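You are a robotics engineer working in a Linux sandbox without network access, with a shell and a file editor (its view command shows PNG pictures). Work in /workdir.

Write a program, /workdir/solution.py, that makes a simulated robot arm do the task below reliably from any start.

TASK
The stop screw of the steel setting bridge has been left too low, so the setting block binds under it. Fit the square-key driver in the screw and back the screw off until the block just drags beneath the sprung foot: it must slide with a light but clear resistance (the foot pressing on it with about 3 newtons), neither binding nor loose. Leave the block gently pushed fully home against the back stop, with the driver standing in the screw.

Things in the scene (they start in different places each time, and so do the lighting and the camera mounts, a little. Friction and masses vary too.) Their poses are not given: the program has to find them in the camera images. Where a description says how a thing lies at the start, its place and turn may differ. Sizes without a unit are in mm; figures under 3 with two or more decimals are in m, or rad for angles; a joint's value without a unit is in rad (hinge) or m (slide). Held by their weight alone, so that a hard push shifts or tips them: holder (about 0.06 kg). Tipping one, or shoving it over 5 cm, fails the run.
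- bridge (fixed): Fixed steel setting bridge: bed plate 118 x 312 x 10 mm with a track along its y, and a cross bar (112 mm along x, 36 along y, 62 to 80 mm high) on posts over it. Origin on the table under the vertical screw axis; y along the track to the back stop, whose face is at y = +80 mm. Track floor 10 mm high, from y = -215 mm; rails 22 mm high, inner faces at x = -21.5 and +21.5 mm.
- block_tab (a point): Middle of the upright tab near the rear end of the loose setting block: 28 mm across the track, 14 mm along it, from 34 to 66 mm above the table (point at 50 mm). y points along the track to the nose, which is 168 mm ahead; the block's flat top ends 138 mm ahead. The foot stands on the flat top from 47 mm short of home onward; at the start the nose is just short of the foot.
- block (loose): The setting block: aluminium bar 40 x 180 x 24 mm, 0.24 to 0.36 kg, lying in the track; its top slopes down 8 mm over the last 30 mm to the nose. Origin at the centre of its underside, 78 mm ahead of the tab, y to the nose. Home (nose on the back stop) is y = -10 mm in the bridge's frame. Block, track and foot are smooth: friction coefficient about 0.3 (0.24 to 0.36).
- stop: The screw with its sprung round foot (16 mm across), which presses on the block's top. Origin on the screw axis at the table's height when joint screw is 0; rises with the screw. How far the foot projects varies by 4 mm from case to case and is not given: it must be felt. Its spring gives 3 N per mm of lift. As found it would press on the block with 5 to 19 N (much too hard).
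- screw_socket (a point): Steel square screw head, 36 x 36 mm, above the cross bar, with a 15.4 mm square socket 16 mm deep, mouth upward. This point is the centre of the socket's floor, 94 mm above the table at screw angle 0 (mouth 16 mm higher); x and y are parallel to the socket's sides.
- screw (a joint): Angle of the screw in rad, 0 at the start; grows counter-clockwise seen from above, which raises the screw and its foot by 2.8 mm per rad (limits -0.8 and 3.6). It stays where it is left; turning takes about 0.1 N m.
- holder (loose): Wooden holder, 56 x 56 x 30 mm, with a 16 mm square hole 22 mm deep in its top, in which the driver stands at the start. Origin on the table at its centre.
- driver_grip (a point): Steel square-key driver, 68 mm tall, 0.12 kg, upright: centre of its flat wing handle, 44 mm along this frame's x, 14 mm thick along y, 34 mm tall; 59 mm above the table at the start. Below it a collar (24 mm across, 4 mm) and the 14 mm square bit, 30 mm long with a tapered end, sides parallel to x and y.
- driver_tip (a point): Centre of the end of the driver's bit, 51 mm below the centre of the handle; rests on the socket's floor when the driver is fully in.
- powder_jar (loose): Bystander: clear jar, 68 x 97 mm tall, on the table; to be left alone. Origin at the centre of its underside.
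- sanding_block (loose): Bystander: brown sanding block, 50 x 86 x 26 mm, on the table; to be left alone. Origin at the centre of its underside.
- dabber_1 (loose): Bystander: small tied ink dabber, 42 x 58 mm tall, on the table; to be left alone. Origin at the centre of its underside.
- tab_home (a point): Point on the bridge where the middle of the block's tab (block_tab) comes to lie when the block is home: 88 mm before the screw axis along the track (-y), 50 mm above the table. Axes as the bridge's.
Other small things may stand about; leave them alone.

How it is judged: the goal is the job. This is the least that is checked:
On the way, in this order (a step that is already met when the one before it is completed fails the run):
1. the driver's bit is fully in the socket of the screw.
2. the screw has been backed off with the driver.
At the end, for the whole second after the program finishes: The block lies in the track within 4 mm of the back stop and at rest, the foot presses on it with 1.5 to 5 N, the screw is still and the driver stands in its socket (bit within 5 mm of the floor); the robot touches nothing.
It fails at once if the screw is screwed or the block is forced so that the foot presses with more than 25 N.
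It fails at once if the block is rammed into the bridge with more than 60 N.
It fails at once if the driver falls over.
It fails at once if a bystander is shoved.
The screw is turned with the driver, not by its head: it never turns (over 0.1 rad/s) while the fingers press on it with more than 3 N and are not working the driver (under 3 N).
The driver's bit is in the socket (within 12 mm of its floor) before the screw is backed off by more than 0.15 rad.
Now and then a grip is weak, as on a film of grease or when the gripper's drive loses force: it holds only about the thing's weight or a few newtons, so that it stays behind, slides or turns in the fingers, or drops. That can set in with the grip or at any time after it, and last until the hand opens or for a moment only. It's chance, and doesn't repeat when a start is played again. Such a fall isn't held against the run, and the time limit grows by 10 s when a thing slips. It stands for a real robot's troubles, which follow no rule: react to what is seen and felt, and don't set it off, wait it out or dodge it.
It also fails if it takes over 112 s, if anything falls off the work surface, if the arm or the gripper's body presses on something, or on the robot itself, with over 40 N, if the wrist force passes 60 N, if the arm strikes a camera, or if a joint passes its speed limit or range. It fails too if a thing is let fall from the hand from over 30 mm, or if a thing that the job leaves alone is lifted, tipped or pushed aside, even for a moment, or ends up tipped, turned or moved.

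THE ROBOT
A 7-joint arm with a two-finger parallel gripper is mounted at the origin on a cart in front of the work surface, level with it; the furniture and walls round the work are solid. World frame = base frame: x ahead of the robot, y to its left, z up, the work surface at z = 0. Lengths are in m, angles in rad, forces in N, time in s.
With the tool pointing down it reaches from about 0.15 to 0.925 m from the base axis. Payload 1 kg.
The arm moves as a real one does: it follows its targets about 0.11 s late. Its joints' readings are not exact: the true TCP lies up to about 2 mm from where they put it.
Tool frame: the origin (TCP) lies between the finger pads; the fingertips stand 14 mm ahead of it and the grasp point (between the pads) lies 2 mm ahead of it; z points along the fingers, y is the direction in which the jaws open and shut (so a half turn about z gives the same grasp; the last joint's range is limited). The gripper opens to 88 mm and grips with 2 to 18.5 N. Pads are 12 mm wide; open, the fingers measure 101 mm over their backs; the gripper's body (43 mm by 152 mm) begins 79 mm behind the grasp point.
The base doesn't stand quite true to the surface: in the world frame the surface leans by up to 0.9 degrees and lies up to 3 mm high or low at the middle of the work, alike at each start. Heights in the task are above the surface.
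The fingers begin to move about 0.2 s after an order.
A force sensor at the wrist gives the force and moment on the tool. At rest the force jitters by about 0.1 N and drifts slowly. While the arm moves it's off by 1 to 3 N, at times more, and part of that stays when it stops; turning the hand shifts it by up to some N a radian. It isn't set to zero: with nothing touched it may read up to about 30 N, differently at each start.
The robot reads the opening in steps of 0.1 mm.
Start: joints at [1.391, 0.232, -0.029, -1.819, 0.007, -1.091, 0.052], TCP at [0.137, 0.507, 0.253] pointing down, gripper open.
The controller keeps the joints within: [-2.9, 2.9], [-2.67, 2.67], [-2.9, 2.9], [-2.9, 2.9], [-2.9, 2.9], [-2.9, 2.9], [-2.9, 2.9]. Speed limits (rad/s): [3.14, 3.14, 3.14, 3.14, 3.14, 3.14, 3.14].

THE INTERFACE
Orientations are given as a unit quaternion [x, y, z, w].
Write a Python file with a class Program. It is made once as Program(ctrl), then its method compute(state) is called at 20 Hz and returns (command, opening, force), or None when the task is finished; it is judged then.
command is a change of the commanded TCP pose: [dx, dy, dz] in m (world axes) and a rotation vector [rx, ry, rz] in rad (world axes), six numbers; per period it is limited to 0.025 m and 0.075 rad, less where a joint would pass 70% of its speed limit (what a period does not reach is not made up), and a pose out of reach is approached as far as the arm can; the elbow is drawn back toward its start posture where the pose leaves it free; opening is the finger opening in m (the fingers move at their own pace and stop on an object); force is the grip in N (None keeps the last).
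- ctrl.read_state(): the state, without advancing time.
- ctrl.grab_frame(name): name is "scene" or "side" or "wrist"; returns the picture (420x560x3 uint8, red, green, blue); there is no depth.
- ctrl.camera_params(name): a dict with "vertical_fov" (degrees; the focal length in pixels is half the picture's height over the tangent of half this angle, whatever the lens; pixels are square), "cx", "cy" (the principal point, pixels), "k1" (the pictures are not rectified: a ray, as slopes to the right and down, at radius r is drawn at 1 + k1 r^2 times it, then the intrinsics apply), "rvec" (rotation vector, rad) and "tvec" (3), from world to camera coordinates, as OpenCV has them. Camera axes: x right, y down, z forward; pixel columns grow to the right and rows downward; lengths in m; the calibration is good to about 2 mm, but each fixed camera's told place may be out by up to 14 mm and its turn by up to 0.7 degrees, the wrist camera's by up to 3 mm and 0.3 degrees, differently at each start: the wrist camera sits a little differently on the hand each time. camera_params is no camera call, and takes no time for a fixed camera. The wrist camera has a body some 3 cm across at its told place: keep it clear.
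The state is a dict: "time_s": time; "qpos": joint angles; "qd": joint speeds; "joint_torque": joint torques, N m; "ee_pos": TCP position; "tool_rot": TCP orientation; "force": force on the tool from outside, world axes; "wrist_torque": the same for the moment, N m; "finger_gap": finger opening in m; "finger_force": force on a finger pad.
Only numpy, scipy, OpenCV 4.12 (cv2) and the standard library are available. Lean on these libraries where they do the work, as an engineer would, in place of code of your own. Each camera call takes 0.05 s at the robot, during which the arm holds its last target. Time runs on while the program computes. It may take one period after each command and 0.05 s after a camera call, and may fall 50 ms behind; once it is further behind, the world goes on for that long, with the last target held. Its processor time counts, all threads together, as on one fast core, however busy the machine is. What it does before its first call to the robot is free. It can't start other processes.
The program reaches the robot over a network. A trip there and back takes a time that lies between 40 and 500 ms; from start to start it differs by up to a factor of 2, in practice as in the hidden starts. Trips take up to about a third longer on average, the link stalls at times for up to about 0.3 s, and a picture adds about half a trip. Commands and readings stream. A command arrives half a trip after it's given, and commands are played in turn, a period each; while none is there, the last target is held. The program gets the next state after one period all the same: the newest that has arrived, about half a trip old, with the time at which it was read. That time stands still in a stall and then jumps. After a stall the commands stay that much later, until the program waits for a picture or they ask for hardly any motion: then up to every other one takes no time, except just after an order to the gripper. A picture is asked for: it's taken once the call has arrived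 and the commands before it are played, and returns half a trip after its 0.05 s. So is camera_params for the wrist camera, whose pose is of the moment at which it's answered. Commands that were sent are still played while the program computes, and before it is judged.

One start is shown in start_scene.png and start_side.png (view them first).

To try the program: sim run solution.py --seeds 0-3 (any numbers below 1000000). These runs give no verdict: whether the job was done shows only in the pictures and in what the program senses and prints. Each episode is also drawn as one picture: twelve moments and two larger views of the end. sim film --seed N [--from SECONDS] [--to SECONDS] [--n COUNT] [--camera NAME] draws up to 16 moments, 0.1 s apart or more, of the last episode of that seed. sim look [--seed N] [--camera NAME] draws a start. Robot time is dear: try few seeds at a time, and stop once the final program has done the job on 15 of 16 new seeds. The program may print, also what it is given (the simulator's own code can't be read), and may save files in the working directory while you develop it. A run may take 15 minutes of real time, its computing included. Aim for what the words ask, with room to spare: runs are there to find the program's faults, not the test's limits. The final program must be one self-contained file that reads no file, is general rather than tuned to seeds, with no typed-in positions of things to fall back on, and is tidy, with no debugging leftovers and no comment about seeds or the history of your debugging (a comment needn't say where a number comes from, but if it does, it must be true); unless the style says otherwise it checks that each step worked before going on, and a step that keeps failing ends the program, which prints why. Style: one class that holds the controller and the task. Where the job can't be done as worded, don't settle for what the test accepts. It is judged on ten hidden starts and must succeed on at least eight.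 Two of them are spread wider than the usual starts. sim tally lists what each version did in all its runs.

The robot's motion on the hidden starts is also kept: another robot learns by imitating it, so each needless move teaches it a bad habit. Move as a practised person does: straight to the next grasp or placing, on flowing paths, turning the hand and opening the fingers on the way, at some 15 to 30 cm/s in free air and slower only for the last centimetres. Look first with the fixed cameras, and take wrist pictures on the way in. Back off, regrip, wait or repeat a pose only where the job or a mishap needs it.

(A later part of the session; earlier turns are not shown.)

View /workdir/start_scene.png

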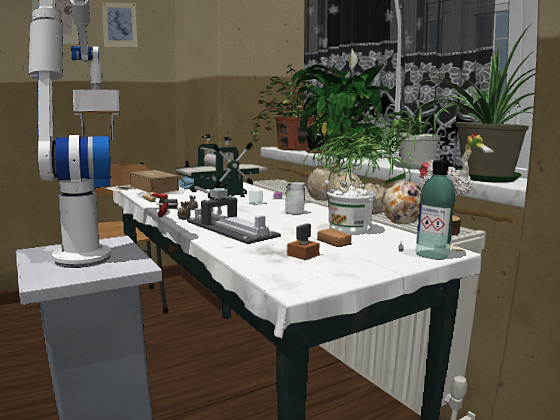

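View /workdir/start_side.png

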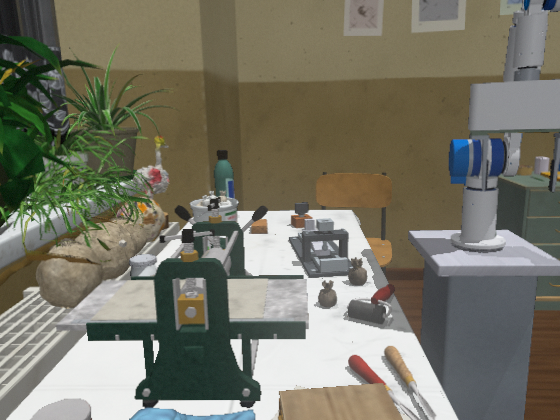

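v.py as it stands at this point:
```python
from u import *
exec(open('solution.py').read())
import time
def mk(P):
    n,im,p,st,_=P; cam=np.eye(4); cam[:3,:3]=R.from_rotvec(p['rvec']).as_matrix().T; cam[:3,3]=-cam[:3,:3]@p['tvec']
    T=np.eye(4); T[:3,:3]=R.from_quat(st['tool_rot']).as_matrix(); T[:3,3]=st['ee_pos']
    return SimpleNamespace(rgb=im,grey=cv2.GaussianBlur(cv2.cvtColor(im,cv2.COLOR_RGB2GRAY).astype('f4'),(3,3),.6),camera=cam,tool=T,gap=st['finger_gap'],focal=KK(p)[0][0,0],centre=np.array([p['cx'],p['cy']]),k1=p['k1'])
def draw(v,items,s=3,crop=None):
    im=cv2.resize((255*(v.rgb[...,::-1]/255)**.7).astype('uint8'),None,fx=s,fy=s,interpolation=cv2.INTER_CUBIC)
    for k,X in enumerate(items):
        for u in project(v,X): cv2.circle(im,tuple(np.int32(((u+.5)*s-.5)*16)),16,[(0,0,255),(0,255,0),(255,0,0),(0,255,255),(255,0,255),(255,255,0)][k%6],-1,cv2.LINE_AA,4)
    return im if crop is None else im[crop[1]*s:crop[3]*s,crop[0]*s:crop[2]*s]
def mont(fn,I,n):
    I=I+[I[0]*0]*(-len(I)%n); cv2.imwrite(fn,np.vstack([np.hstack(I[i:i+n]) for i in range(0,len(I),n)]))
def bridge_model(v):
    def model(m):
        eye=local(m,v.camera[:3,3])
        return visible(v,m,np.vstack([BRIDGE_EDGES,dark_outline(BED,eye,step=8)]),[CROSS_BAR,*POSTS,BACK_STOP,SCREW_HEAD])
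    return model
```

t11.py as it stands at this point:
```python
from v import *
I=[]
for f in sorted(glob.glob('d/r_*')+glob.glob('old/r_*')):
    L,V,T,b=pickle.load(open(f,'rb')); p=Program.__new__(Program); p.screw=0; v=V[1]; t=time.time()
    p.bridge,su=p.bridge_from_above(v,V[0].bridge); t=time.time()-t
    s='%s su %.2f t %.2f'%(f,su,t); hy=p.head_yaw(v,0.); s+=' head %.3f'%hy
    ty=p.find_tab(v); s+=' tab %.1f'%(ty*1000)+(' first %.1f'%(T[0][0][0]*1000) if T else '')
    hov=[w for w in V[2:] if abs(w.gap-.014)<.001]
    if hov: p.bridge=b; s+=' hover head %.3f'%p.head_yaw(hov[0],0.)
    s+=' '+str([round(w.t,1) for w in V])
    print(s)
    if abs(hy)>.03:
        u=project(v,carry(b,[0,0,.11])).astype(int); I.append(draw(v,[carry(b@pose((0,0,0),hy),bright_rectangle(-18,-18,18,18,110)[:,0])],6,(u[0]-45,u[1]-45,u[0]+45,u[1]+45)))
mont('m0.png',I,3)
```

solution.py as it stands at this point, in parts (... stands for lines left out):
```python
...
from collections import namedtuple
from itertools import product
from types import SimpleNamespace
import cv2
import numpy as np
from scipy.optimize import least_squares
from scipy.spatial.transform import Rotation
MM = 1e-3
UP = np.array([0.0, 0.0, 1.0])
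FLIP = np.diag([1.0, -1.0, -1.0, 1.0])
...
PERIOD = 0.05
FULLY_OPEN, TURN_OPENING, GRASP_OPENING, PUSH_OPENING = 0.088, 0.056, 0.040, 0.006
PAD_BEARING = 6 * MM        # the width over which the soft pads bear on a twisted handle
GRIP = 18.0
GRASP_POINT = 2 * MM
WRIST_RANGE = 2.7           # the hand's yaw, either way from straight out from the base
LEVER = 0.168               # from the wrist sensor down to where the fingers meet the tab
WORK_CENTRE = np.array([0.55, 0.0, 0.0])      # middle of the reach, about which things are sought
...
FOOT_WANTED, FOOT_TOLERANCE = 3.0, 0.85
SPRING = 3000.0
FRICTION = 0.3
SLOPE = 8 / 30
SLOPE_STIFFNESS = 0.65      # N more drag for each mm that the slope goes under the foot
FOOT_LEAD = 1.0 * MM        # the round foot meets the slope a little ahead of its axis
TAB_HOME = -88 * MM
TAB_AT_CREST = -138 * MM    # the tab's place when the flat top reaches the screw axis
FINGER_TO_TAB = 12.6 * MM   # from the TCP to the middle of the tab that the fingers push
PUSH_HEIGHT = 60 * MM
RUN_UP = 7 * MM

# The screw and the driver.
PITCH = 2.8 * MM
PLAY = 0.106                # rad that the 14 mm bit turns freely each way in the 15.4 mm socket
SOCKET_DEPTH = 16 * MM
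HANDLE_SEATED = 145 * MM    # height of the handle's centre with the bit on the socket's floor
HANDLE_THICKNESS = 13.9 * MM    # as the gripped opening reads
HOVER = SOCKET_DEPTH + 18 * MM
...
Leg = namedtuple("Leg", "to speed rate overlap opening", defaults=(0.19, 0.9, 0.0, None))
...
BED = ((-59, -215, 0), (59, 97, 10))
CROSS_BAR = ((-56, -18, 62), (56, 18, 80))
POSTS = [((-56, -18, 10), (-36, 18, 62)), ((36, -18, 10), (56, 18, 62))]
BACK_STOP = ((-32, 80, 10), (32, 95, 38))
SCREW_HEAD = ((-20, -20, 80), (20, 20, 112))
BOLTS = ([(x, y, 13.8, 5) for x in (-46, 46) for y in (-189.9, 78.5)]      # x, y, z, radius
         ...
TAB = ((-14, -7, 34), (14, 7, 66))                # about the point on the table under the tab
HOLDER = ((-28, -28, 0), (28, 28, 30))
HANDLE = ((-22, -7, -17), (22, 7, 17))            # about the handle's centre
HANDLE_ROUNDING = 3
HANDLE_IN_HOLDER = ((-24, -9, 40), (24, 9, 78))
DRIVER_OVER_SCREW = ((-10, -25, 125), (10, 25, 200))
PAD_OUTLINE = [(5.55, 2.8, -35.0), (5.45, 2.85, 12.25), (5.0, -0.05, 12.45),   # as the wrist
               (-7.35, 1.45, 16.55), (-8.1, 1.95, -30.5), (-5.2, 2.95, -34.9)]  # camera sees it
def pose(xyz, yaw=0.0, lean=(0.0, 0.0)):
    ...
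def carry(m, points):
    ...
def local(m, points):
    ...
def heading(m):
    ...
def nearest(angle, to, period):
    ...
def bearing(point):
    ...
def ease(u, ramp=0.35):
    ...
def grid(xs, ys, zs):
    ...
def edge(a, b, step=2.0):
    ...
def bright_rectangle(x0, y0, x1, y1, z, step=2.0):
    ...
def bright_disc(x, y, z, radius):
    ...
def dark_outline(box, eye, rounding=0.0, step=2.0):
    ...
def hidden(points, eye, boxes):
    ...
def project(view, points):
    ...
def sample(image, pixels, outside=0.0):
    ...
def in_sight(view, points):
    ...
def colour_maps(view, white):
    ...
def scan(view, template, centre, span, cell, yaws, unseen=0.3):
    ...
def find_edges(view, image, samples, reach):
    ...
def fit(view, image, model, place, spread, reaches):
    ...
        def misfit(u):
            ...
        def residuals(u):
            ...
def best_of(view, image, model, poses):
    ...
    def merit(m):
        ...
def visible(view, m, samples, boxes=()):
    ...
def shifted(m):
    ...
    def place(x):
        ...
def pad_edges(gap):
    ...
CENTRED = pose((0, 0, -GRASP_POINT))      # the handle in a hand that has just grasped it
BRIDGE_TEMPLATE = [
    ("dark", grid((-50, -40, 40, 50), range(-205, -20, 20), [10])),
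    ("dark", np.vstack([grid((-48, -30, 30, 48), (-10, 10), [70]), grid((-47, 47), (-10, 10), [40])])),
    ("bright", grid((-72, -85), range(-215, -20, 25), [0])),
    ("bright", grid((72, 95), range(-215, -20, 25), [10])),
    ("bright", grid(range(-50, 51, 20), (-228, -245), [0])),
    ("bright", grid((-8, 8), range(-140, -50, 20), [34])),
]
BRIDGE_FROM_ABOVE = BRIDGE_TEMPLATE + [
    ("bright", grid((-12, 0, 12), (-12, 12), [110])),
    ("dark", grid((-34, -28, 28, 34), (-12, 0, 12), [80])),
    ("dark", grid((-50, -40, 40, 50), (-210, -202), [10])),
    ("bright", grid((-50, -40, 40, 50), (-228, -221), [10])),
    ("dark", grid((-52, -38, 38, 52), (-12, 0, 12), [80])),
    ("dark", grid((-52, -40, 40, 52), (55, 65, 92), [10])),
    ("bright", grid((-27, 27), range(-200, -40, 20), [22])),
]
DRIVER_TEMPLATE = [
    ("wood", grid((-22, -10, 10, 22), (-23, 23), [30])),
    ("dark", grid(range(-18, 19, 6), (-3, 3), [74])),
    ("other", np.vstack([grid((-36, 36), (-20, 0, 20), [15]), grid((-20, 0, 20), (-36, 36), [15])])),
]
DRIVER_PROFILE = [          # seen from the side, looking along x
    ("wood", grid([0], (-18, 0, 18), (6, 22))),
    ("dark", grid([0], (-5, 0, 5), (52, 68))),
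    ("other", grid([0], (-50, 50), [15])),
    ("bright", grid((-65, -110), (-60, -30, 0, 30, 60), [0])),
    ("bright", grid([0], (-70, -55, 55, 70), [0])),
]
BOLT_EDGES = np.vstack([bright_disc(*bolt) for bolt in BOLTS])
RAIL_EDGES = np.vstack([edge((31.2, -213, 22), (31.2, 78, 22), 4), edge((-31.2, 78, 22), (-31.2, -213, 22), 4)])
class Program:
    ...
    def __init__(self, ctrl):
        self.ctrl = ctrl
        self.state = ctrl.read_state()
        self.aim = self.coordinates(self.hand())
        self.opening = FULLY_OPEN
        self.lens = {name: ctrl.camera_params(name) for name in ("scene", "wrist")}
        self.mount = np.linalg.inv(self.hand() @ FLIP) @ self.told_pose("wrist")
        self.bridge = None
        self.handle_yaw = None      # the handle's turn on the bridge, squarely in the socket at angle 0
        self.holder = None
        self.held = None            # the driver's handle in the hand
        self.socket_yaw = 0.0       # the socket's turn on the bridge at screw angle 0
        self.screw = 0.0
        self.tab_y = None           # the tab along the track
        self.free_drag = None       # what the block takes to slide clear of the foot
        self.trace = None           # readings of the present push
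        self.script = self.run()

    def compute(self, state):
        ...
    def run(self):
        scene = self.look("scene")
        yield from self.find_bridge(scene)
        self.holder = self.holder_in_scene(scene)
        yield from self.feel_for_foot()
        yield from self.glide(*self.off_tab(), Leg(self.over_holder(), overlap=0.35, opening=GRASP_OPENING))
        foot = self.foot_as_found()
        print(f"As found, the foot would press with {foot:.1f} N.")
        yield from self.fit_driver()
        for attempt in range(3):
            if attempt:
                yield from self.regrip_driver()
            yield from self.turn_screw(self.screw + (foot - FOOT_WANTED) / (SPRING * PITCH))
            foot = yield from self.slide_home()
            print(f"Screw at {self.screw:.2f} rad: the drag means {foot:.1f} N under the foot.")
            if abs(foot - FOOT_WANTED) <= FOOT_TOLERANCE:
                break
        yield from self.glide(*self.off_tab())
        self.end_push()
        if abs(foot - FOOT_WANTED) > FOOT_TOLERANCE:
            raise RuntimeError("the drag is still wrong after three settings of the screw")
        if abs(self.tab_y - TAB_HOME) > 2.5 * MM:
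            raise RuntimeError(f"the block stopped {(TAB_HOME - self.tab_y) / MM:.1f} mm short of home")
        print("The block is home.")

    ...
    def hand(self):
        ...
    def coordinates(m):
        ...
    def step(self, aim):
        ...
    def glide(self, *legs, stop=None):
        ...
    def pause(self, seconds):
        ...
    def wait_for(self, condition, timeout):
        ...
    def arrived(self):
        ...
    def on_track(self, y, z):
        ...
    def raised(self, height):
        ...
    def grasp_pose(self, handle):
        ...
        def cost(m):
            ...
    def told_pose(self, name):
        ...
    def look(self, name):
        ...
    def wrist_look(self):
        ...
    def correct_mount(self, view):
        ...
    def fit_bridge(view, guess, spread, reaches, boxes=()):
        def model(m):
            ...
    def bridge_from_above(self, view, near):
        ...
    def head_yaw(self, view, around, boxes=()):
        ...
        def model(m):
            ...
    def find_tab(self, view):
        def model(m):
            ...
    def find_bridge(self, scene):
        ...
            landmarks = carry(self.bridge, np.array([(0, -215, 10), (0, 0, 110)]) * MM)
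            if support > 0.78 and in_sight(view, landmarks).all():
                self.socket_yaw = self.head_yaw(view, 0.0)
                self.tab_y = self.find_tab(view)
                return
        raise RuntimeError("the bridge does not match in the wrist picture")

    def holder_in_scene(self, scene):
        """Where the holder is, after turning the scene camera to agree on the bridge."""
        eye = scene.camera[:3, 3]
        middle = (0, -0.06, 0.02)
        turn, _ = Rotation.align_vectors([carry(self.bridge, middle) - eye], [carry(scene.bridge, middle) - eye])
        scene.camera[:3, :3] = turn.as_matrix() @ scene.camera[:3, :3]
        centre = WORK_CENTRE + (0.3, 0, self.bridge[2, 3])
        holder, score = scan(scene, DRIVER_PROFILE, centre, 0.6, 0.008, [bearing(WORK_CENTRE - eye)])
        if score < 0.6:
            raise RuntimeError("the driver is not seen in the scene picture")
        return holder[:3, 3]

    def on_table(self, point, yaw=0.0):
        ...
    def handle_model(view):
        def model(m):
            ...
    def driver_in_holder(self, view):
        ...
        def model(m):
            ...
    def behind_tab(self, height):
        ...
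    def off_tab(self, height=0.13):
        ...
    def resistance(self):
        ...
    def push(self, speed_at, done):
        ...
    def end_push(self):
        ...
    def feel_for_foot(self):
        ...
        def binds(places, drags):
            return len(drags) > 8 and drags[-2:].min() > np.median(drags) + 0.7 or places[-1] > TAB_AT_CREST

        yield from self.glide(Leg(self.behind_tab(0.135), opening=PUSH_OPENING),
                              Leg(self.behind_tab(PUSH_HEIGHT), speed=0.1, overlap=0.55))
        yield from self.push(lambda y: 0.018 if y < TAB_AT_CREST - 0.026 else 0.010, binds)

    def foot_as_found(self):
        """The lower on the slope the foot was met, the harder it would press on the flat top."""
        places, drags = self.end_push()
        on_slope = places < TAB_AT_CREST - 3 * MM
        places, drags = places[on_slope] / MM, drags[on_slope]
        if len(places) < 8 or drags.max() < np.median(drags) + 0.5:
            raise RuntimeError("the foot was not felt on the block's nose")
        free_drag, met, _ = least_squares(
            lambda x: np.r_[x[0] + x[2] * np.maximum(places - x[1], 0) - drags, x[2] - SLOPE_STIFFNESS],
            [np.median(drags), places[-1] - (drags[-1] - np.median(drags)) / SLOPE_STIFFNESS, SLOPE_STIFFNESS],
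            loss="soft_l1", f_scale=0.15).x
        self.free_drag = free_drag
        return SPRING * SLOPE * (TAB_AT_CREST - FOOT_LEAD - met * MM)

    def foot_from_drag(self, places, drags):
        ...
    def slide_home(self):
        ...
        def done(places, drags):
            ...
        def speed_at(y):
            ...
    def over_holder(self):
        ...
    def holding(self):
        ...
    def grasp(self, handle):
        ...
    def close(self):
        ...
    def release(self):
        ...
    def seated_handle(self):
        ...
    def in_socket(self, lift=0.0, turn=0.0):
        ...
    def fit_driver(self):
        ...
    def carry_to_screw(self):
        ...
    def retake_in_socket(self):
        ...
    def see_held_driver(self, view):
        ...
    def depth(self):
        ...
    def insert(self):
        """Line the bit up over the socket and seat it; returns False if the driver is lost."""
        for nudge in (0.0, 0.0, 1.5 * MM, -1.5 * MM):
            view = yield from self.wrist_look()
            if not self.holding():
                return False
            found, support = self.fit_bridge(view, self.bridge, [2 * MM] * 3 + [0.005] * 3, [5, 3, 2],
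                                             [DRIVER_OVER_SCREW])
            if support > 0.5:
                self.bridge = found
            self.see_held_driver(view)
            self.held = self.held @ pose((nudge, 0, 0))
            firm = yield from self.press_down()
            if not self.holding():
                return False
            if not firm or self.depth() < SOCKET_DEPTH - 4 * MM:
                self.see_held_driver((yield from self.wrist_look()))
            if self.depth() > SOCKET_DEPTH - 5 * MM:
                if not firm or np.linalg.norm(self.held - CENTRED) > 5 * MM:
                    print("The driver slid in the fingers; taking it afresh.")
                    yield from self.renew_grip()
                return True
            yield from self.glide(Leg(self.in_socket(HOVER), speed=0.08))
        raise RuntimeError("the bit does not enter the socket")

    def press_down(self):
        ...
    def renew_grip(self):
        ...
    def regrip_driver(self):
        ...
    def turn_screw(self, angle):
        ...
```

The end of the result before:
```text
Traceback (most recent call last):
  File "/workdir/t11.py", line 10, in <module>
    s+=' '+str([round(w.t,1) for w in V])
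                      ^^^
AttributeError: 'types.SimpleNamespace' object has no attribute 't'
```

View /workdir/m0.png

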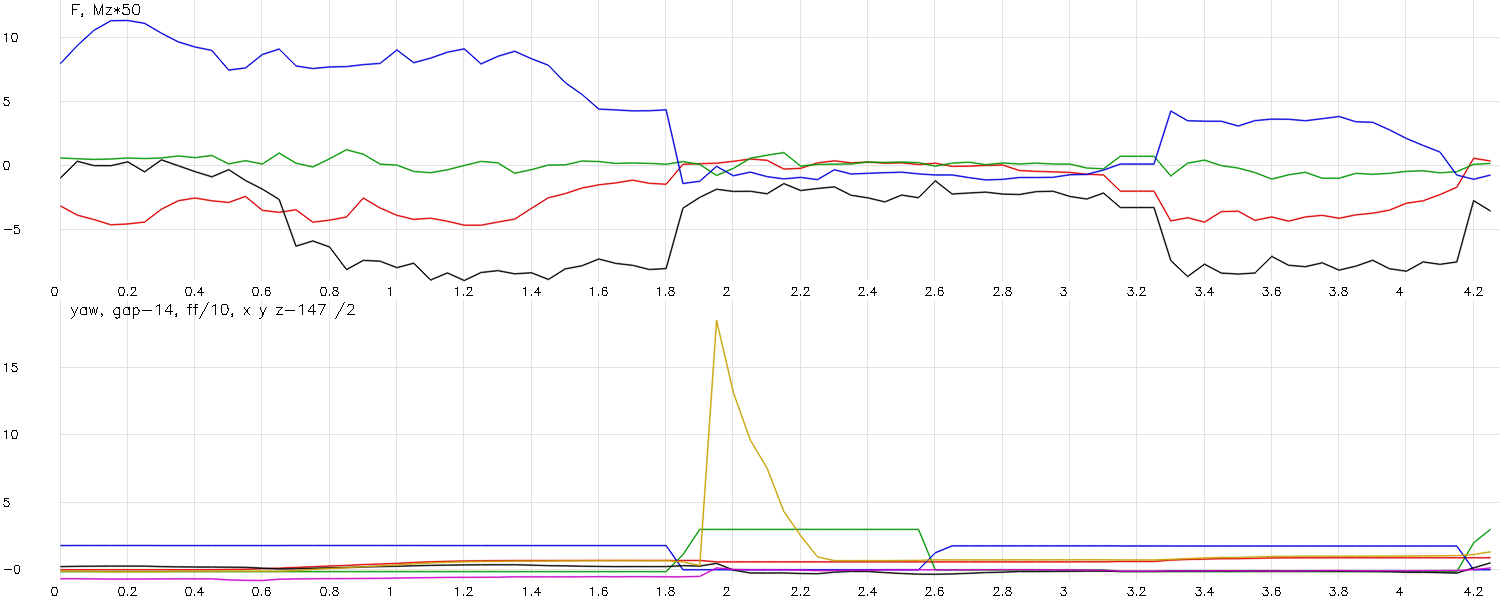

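```bash
cd /workdir; sed -i "s/round(w.t,1) for w in V/round(getattr(w,'t',0),1) for w in V/; s/^mont/if I: mont/" t11.py; python t11.py; python -c "
from v import *
L,V,T,b=pickle.load(open('d/r_2283.pkl','rb'))
for l in L:
    if 'turn' in l['tag'] and l['time_s']<26: print(round(l['time_s'],2), round(l['aim'][3]-heading(b)+np.pi/2,3), round(heading(np.pad(R.from_quat(l['tool_rot']).as_matrix(),(0,1)))-heading(b)+np.pi/2,3), l['wrist_torque'][2].round(3))
"
```

```text
d/r_2224.pkl su 0.98 t 0.08 head -0.001 tab -187.8 first -186.3 hover head -0.006 [0.5, 4.7, 13.0, 19.5, 0]
d/r_2225.pkl su 0.99 t 0.08 head -0.003 tab -189.8 first -188.2 hover head -0.002 [0.7, 4.9, 13.4, 19.8, 0]
d/r_2226.pkl su 0.99 t 0.08 head 0.007 tab -182.5 first -180.0 hover head -0.006 [0.6, 4.7, 12.9, 18.8, 0]
d/r_2228.pkl su 0.98 t 0.08 head -0.000 tab -195.7 first -194.5 hover head -0.009 [0.5, 4.6, 11.8, 17.2, 0]
d/r_2259.pkl su 0.99 t 0.08 head -0.003 tab -185.2 first -185.4 hover head -0.004 [0.5, 4.6, 5.9, 13.9, 19.3, 0]
d/r_2262.pkl su 0.99 t 0.08 head -0.005 tab -194.0 first -192.2 hover head -0.002 [0.7, 4.9, 12.6, 14.3, 20.9, 0]
d/r_2265.pkl su 0.98 t 0.08 head -0.008 tab -195.2 first -193.8 hover head -0.008 [0.5, 4.4, 10.9, 16.6, 0]
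d/r_2283.pkl su 1.00 t 0.08 head 0.006 tab -195.9 first -194.8 hover head -0.008 [0.7, 5.1, 6.5, 14.8, 21.1, 0]
d/r_2291.pkl su 0.97 t 0.08 head 0.004 tab -196.4 [0.6, 4.7, 5.8, 6.8, 0]
d/r_2299.pkl su 0.99 t 0.08 head -0.002 tab -194.6 first -192.9 hover head -0.005 [0.8, 4.9, 13.8, 20.1, 0]
d/r_2308.pkl su 0.98 t 0.07 head -0.003 tab -183.6 first -181.6 hover head -0.010 [0.6, 4.7, 12.1, 18.7, 0]
d/r_2316.pkl su 0.99 t 0.08 head -0.001 tab -195.7 first -193.2 hover head -0.006 [0.8, 4.8, 13.4, 18.9, 0]
old/r_1622.pkl su 0.97 t 0.08 head 0.000 tab -190.6 first -188.7 hover head -0.003 [0.3, 4.5, 12.7, 18.3]
old/r_1623.pkl su 0.97 t 0.08 head -0.000 tab -185.8 first -184.2 hover head -0.004 [0.2, 4.5, 11.1, 16.7]
old/r_1624.pkl su 0.99 t 0.08 head 0.002 tab -191.3 first -190.1 hover head -0.010 [0.4, 5.1, 12.5, 18.0]
old/r_1625.pkl su 0.99 t 0.08 head -0.007 tab -191.4 first -189.6 hover head -0.003 [0.2, 4.5, 12.2, 18.2]
old/r_1747.pkl su 1.00 t 0.08 head -0.008 tab -164.4 first -185.1 hover head -0.005 [0.2, 4.5, 5.5, 13.2, 19.0]
old/r_1748.pkl su 0.99 t 0.07 head -0.007 tab -183.3 first -181.5 hover head -0.005 [0.3, 4.6, 10.7, 16.3]
old/r_1749.pkl su 1.00 t 0.07 head 0.009 tab -160.2 first -181.1 hover head -0.000 [0.2, 4.1, 5.1, 6.3, 14.5, 20.8]
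old/r_1750.pkl su 0.99 t 0.08 head -0.001 tab -191.3 first -190.2 hover head -0.005 [0.4, 4.6, 12.6, 19.4]
old/r_1782.pkl su 1.00 t 0.08 head 0.001 tab -165.4 [0.3, 5.0, 6.5, 7.6]
old/r_1790.pkl su 0.99 t 0.07 head -0.000 tab -182.9 first -181.6 hover head -0.010 [0.3, 5.0, 11.9, 16.7, 22.3]
old/r_1798.pkl su 0.99 t 0.08 head -0.014 tab -193.9 first -192.2 hover head -0.003 [0.3, 4.7, 12.0, 17.9]
old/r_1801.pkl su 0.99 t 0.07 head -0.002 tab -182.1 first -180.4 hover head -0.003 [0.3, 4.5, 11.9, 17.6]
old/r_2041.pkl su 0.96 t 0.08 head 0.001 tab -196.3 first -194.9 hover head -0.004 [0.2, 4.5, 12.5, 18.5]
old/r_2065.pkl su 0.99 t 0.08 head -0.008 tab -181.6 first -179.9 hover head -0.008 [0.3, 4.6, 10.8, 16.1]
old/r_2087.pkl su 0.99 t 0.08 head 0.004 tab -181.7 first -180.0 hover head -0.007 [0.3, 4.3, 12.0, 18.2]
old/r_2109.pkl su 0.99 t 0.08 head 0.005 tab -183.9 first -182.0 hover head -0.004 [0.2, 4.4, 12.6, 19.2, 20.8]
old/r_2133.pkl su 0.99 t 0.08 head 0.005 tab -188.4 first -186.9 hover head -0.008 [0.4, 4.8, 11.6, 17.9, 20.0, 21.1]
old/r_2155.pkl su 0.97 t 0.08 head 0.004 tab -194.1 first -191.5 hover head -0.004 [0.4, 5.0, 12.7, 18.3]
23.48 -0.001 -0.002 -0.121
23.55 0.005 -0.002 -0.095
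23.6 0.021 -0.002 -0.102
23.65 0.048 -0.002 -0.102
23.69 0.087 -0.002 -0.096
23.74 0.135 -0.002 -0.112
23.79 0.188 -0.002 -0.093
23.84 0.242 -0.002 -0.102
23.89 0.296 -0.001 -0.111
23.93 0.35 0.002 -0.119
24.0 0.404 0.021 -0.108
24.03 0.458 0.036 -0.125
24.1 0.511 0.08 -0.139
24.14 0.564 0.116 -0.155
24.2 0.61 0.173 -0.228
24.25 0.647 0.224 -0.22
24.3 0.672 0.277 -0.23
24.34 0.685 0.322 -0.265
24.4 0.69 0.384 -0.25
24.44 0.69 0.429 -0.252
24.48 0.69 0.474 -0.262
24.55 0.69 0.543 -0.255
24.6 0.69 0.588 -0.281
24.65 0.69 0.626 -0.27
24.69 0.69 0.649 -0.282
24.75 0.69 0.671 -0.269
24.8 0.69 0.68 -0.266
```

```bash
cd /workdir; cat > t12.py <<'E'
from v import *
for f in sorted(glob.glob('d/r_*')+glob.glob('old/r_17*')+glob.glob('old/r_18*')):
    L,V,T,b=pickle.load(open(f,'rb'))
    if len(T)<2: continue
    hv=[w for w in V[2:] if abs(w.gap-.014)<.001][0]; b0=hv.b; home=T[-1][0].max(); h0=local(b0,carry(b,[0,home-FINGER_TO_TAB,.06]))[1]+FINGER_TO_TAB
    y,r=T[0]; y=y*1000; k=y<-141; base,met,S=least_squares(lambda x:(x[0]+x[2]*np.maximum(y-x[1],0)-r)[k],[np.median(r),y[-1]-4,.65],loss='soft_l1',f_scale=.15).x
    y2,r2=T[1]; y2=y2*1000; k=(r2>base+.25)&(y2<-140.7); on=np.mean(y2[k]-(r2[k]-base)/S) if k.any() else np.nan
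    D=np.median(r2[(y2>-134)&(y2<-90)])-base
    K=[l for l in L if 'turn_screw' in l['tag']]; p=Program.__new__(Program); p.see_held_driver(hv)
    Fg=.8*(home*1000-51-on)
    print(f,'home %.2f first frame %.2f base %.2f S %.2f Fgeo %.2f Fdrag %.2f mu %.3f held x %.1f'%(home*1000,h0*1000,base,S,Fg,D/.6,D/2/Fg,p.held[0,3]*1000),local(b,K[0]['ee_pos'])[:2]*1000,local(b0,b[:3,3])*1000)
E
python t12.py 2>/dev/null
```

```text
d/r_2224.pkl home -87.91 first frame -87.76 base 1.14 S 0.58 Fgeo 3.24 Fdrag 3.04 mu 0.281 held x -0.7 [ 0.4213 -0.4592] [ 0.0245  0.2231 -0.1377]
d/r_2225.pkl home -88.09 first frame -87.54 base 0.80 S 0.52 Fgeo 3.74 Fdrag 2.76 mu 0.221 held x -0.3 [ 0.8897 -0.014 ] [ 0.9303  0.4717 -0.0125]
d/r_2226.pkl home -88.22 first frame -88.27 base 1.08 S 0.68 Fgeo nan Fdrag 2.84 mu nan held x 1.1 [0.4728 1.2122] [ 0.6907  0.1292 -0.3363]
d/r_2228.pkl home -88.47 first frame -88.44 base 0.66 S 0.59 Fgeo 3.03 Fdrag 2.29 mu 0.227 held x -0.4 [ 0.7999 -0.6406] [ 0.3455  0.0299 -0.7265]
d/r_2259.pkl home -88.37 first frame -87.43 base 0.76 S 0.57 Fgeo nan Fdrag 2.94 mu nan held x 0.4 [0.8662 0.7701] [ 0.1179  0.8851 -0.5958]
d/r_2262.pkl home -87.90 first frame -87.94 base 0.87 S 0.67 Fgeo 3.38 Fdrag 3.51 mu 0.311 held x 0.3 [0.3333 0.4195] [1.1219 0.146  0.1078]
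d/r_2265.pkl home -88.02 first frame -88.01 base 0.76 S 0.66 Fgeo 4.53 Fdrag 3.25 mu 0.216 held x 0.3 [0.5343 0.4378] [ 0.2442  0.0084 -0.3163]
d/r_2283.pkl home -87.82 first frame -86.31 base 1.20 S 0.66 Fgeo 4.45 Fdrag 4.51 mu 0.304 held x -1.3 [ 0.4676 -1.3386] [0.2069 1.5959 0.067 ]
d/r_2299.pkl home -87.77 first frame -87.47 base 0.65 S 0.58 Fgeo nan Fdrag 3.05 mu nan held x -1.2 [ 0.6487 -1.0721] [0.4563 0.4525 0.05  ]
d/r_2308.pkl home -87.79 first frame -87.24 base 0.96 S 0.59 Fgeo 3.86 Fdrag 3.47 mu 0.270 held x -0.3 [ 0.3815 -0.1374] [ 0.8045  0.586  -0.2488]
d/r_2316.pkl home -87.67 first frame -86.93 base 0.87 S 0.59 Fgeo nan Fdrag 3.44 mu nan held x 0.2 [0.7192 0.1651] [0.7836 0.7561 0.4539]
old/r_1747.pkl home -88.43 first frame -88.28 base 0.80 S 0.54 Fgeo 3.32 Fdrag 2.60 mu 0.235 held x -0.1 [ 0.4122 -0.2167] [0.5423 0.2563 0.6449]
old/r_1748.pkl home -89.15 first frame -88.45 base 0.96 S 0.58 Fgeo 2.88 Fdrag 2.54 mu 0.265 held x 0.6 [1.0287 0.6678] [ 0.8316  0.8279 -0.333 ]
old/r_1749.pkl home -87.68 first frame -87.92 base 1.08 S 0.69 Fgeo 3.68 Fdrag 3.56 mu 0.291 held x -0.3 [ 0.6308 -0.3863] [-0.5753 -0.2179 -0.1473]
old/r_1750.pkl home -88.38 first frame -87.89 base 0.72 S 0.61 Fgeo 3.53 Fdrag 3.01 mu 0.256 held x -0.1 [ 0.6567 -0.0344] [ 0.2301  0.5937 -0.303 ]
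old/r_1790.pkl home -88.40 first frame -87.92 base 0.84 S 0.58 Fgeo 3.49 Fdrag 2.75 mu 0.237 held x 0.8 [1.0491 1.0461] [ 0.7802  0.5155 -0.4964]
old/r_1798.pkl home -88.38 first frame -87.83 base 1.09 S 0.59 Fgeo 3.60 Fdrag 3.38 mu 0.281 held x 0.1 [0.6592 0.0838] [ 0.5006  0.6752 -0.2514]
old/r_1801.pkl home -87.85 first frame -87.40 base 0.91 S 0.49 Fgeo 3.96 Fdrag 2.80 mu 0.212 held x 0.8 [0.8522 0.8702] [ 0.6412  0.5022 -0.0808]
```

```bash
cd /workdir; python - <<'E'
s=open('solution.py').read()
s=s.replace('''        foot = self.foot_as_found()
        print(f"As found, the foot would press with {foot:.1f} N.")
        yield from self.fit_driver()
''','''        self.note_foot()
        yield from self.fit_driver()
        # The lower on the slope the foot was met, the harder it would press on the flat top.
        foot = SPRING * SLOPE * (TAB_AT_CREST - FOOT_LEAD - self.tab_at_foot)
        print(f"As found, the foot would press with {foot:.1f} N.")
''')
s=s.replace('''    def foot_as_found(self):
        """The lower on the slope the foot was met, the harder it would press on the flat top."""''','''    def note_foot(self):
        """From the first push: the free block's drag, and where it began to rise."""''')
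s=s.replace('''        self.free_drag = free_drag
        return SPRING * SLOPE * (TAB_AT_CREST - FOOT_LEAD - met * MM)''','''        self.free_drag, self.tab_at_foot = free_drag, met * MM''')
s=s.replace('''        self.free_drag = None ''','''        self.tab_at_foot = None     # the tab's place when the nose met the foot as found
        self.free_drag = None ''')
a=s.index("            found, support = self.fit_bridge(view, self.bridge, [2 * MM]"); b=s.index("            self.see_held_driver(view)")
s=s[:a]+"            self.refine_bridge(view)\n"+s[b:]
s=s.replace('''    def holder_in_scene(''','''    def refine_bridge(self, view):
        """Correct the bridge's pose from close above the screw, and with it what was felt."""
        found, support = self.fit_bridge(view, self.bridge, [2 * MM] * 3 + [0.005] * 3, [5, 3, 2],
                                         [DRIVER_OVER_SCREW])
        if support > 0.5:
            shift = local(found, carry(self.bridge, (0, self.tab_y, PUSH_HEIGHT)))[1] - self.tab_y
            self.bridge, self.tab_y, self.tab_at_foot = found, self.tab_y + shift, self.tab_at_foot + shift

    def holder_in_scene(''')
s=s.replace("FINGER_TO_TAB = 12.6","FINGER_TO_TAB = 12.8").replace("3.0, 0.85\n","3.0, 0.9\n")
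open('solution.py','w').write(s)
E
python - <<'E'
from v import *
I=[]
for f in sorted(glob.glob('d/r_*')):
    L,V,T,b=pickle.load(open(f,'rb')); v=V[1]
    print(f,local(V[0].bridge,b[:3,3]).round(3),in_sight(v,carry(b,np.array([(0,-215,10),(0,0,110)])*MM)),[((w.tool[:3,3]-[l for l in L if l['time_s']<w.t][-1]['aim'][:3])*1000).round(1) for w in V[1:-1]])
L,V,T,b=pickle.load(open('d/r_2262.pkl','rb'))
for w in V[2:4]:
    p=Program.__new__(Program); p.bridge=b; p.holder=carry(w.tool,[.03,0,.155]); 
    g,sc=scan(w,DRIVER_TEMPLATE,p.holder,.13,.003,np.radians(np.arange(-180,0,6))); print(p.driver_in_holder(w)); I.append(draw(w,[carry(g,t[1]) for t in DRIVER_TEMPLATE],2))
mont('m0.png',I,2)
E
```

View /workdir/m0.png

```text
d/r_2224.pkl [-0.021 -0.026 -0.001] [ True  True] [array([0.3, 0.2, 0.2]), array([0.4, 0.5, 0.4]), array([-0.4, -0.3, -0.3])]
d/r_2225.pkl [-0.012 -0.037  0.   ] [ True  True] [array([0.3, 0.2, 0.2]), array([0.1, 0.6, 0.2]), array([ 0.2, -0. ,  0.2])]
d/r_2226.pkl [ 0.005  0.041 -0.002] [ True  True] [array([0.4, 0.3, 0.3]), array([0.1, 0.1, 0.1]), array([-0.2, -0.2, -0.2])]
d/r_2228.pkl [ 0.054  0.018 -0.001] [ True  True] [array([0.5, 0.3, 0.3]), array([0.3, 0.1, 0.1]), array([-0.1, -0.3,  0.1])]
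d/r_2259.pkl [ 0.018  0.056 -0.001] [ True False] [array([0.4, 0.3, 0.2]), array([ 0.6, -0.1,  0. ]), array([0. , 0.5, 0.5]), array([ 0.3, -0.1,  0.3])]
d/r_2262.pkl [-0.046 -0.032 -0.002] [ True  True] [array([0.3, 0.3, 0.3]), array([0.1, 1. , 0.3]), array([-0. , -0.4, -0.2]), array([ 0.3, -0.3,  0.2])]
d/r_2265.pkl [-0.003  0.004 -0.001] [ True  True] [array([0.6, 0.5, 0.3]), array([ 0.2, -0.1,  0.6]), array([ 0.3, -0.1,  0.4])]
d/r_2283.pkl [ 0.029  0.048 -0.002] [ True False] [array([0.3, 0.1, 0.2]), array([0.6, 0.3, 0. ]), array([0.4, 0.5, 0.3]), array([ 0.3, -0.1,  0.2])]
d/r_2291.pkl [0.013 0.016 0.   ] [ True  True] [array([0.5, 0.2, 0.3]), array([ 0.7, -0.1,  0.5]), array([ 0.8, -0. ,  0.7])]
d/r_2299.pkl [-0.01   0.001 -0.001] [ True  True] [array([0.3, 0.2, 0.2]), array([0.3, 0.6, 0.1]), array([-0.4, -0.3, -0.3])]
d/r_2308.pkl [ 0.033  0.048 -0.002] [ True  True] [array([0.3, 0.2, 0.2]), array([0.5, 0.4, 0.1]), array([ 0.2, -0.2,  0. ])]
d/r_2316.pkl [ 0.006 -0.001 -0.001] [ True  True] [array([0.3, 0.1, 0.2]), array([0.3, 0.8, 0.3]), array([ 0.3, -0.2,  0.3])]
None
[[-0.9825  0.1855  0.0162  0.474 ]
 [-0.1855 -0.9826 -0.0014 -0.2739]
 [ 0.0157 -0.0043  0.9999  0.0572]
 [ 0.      0.      0.      1.    ]]
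```

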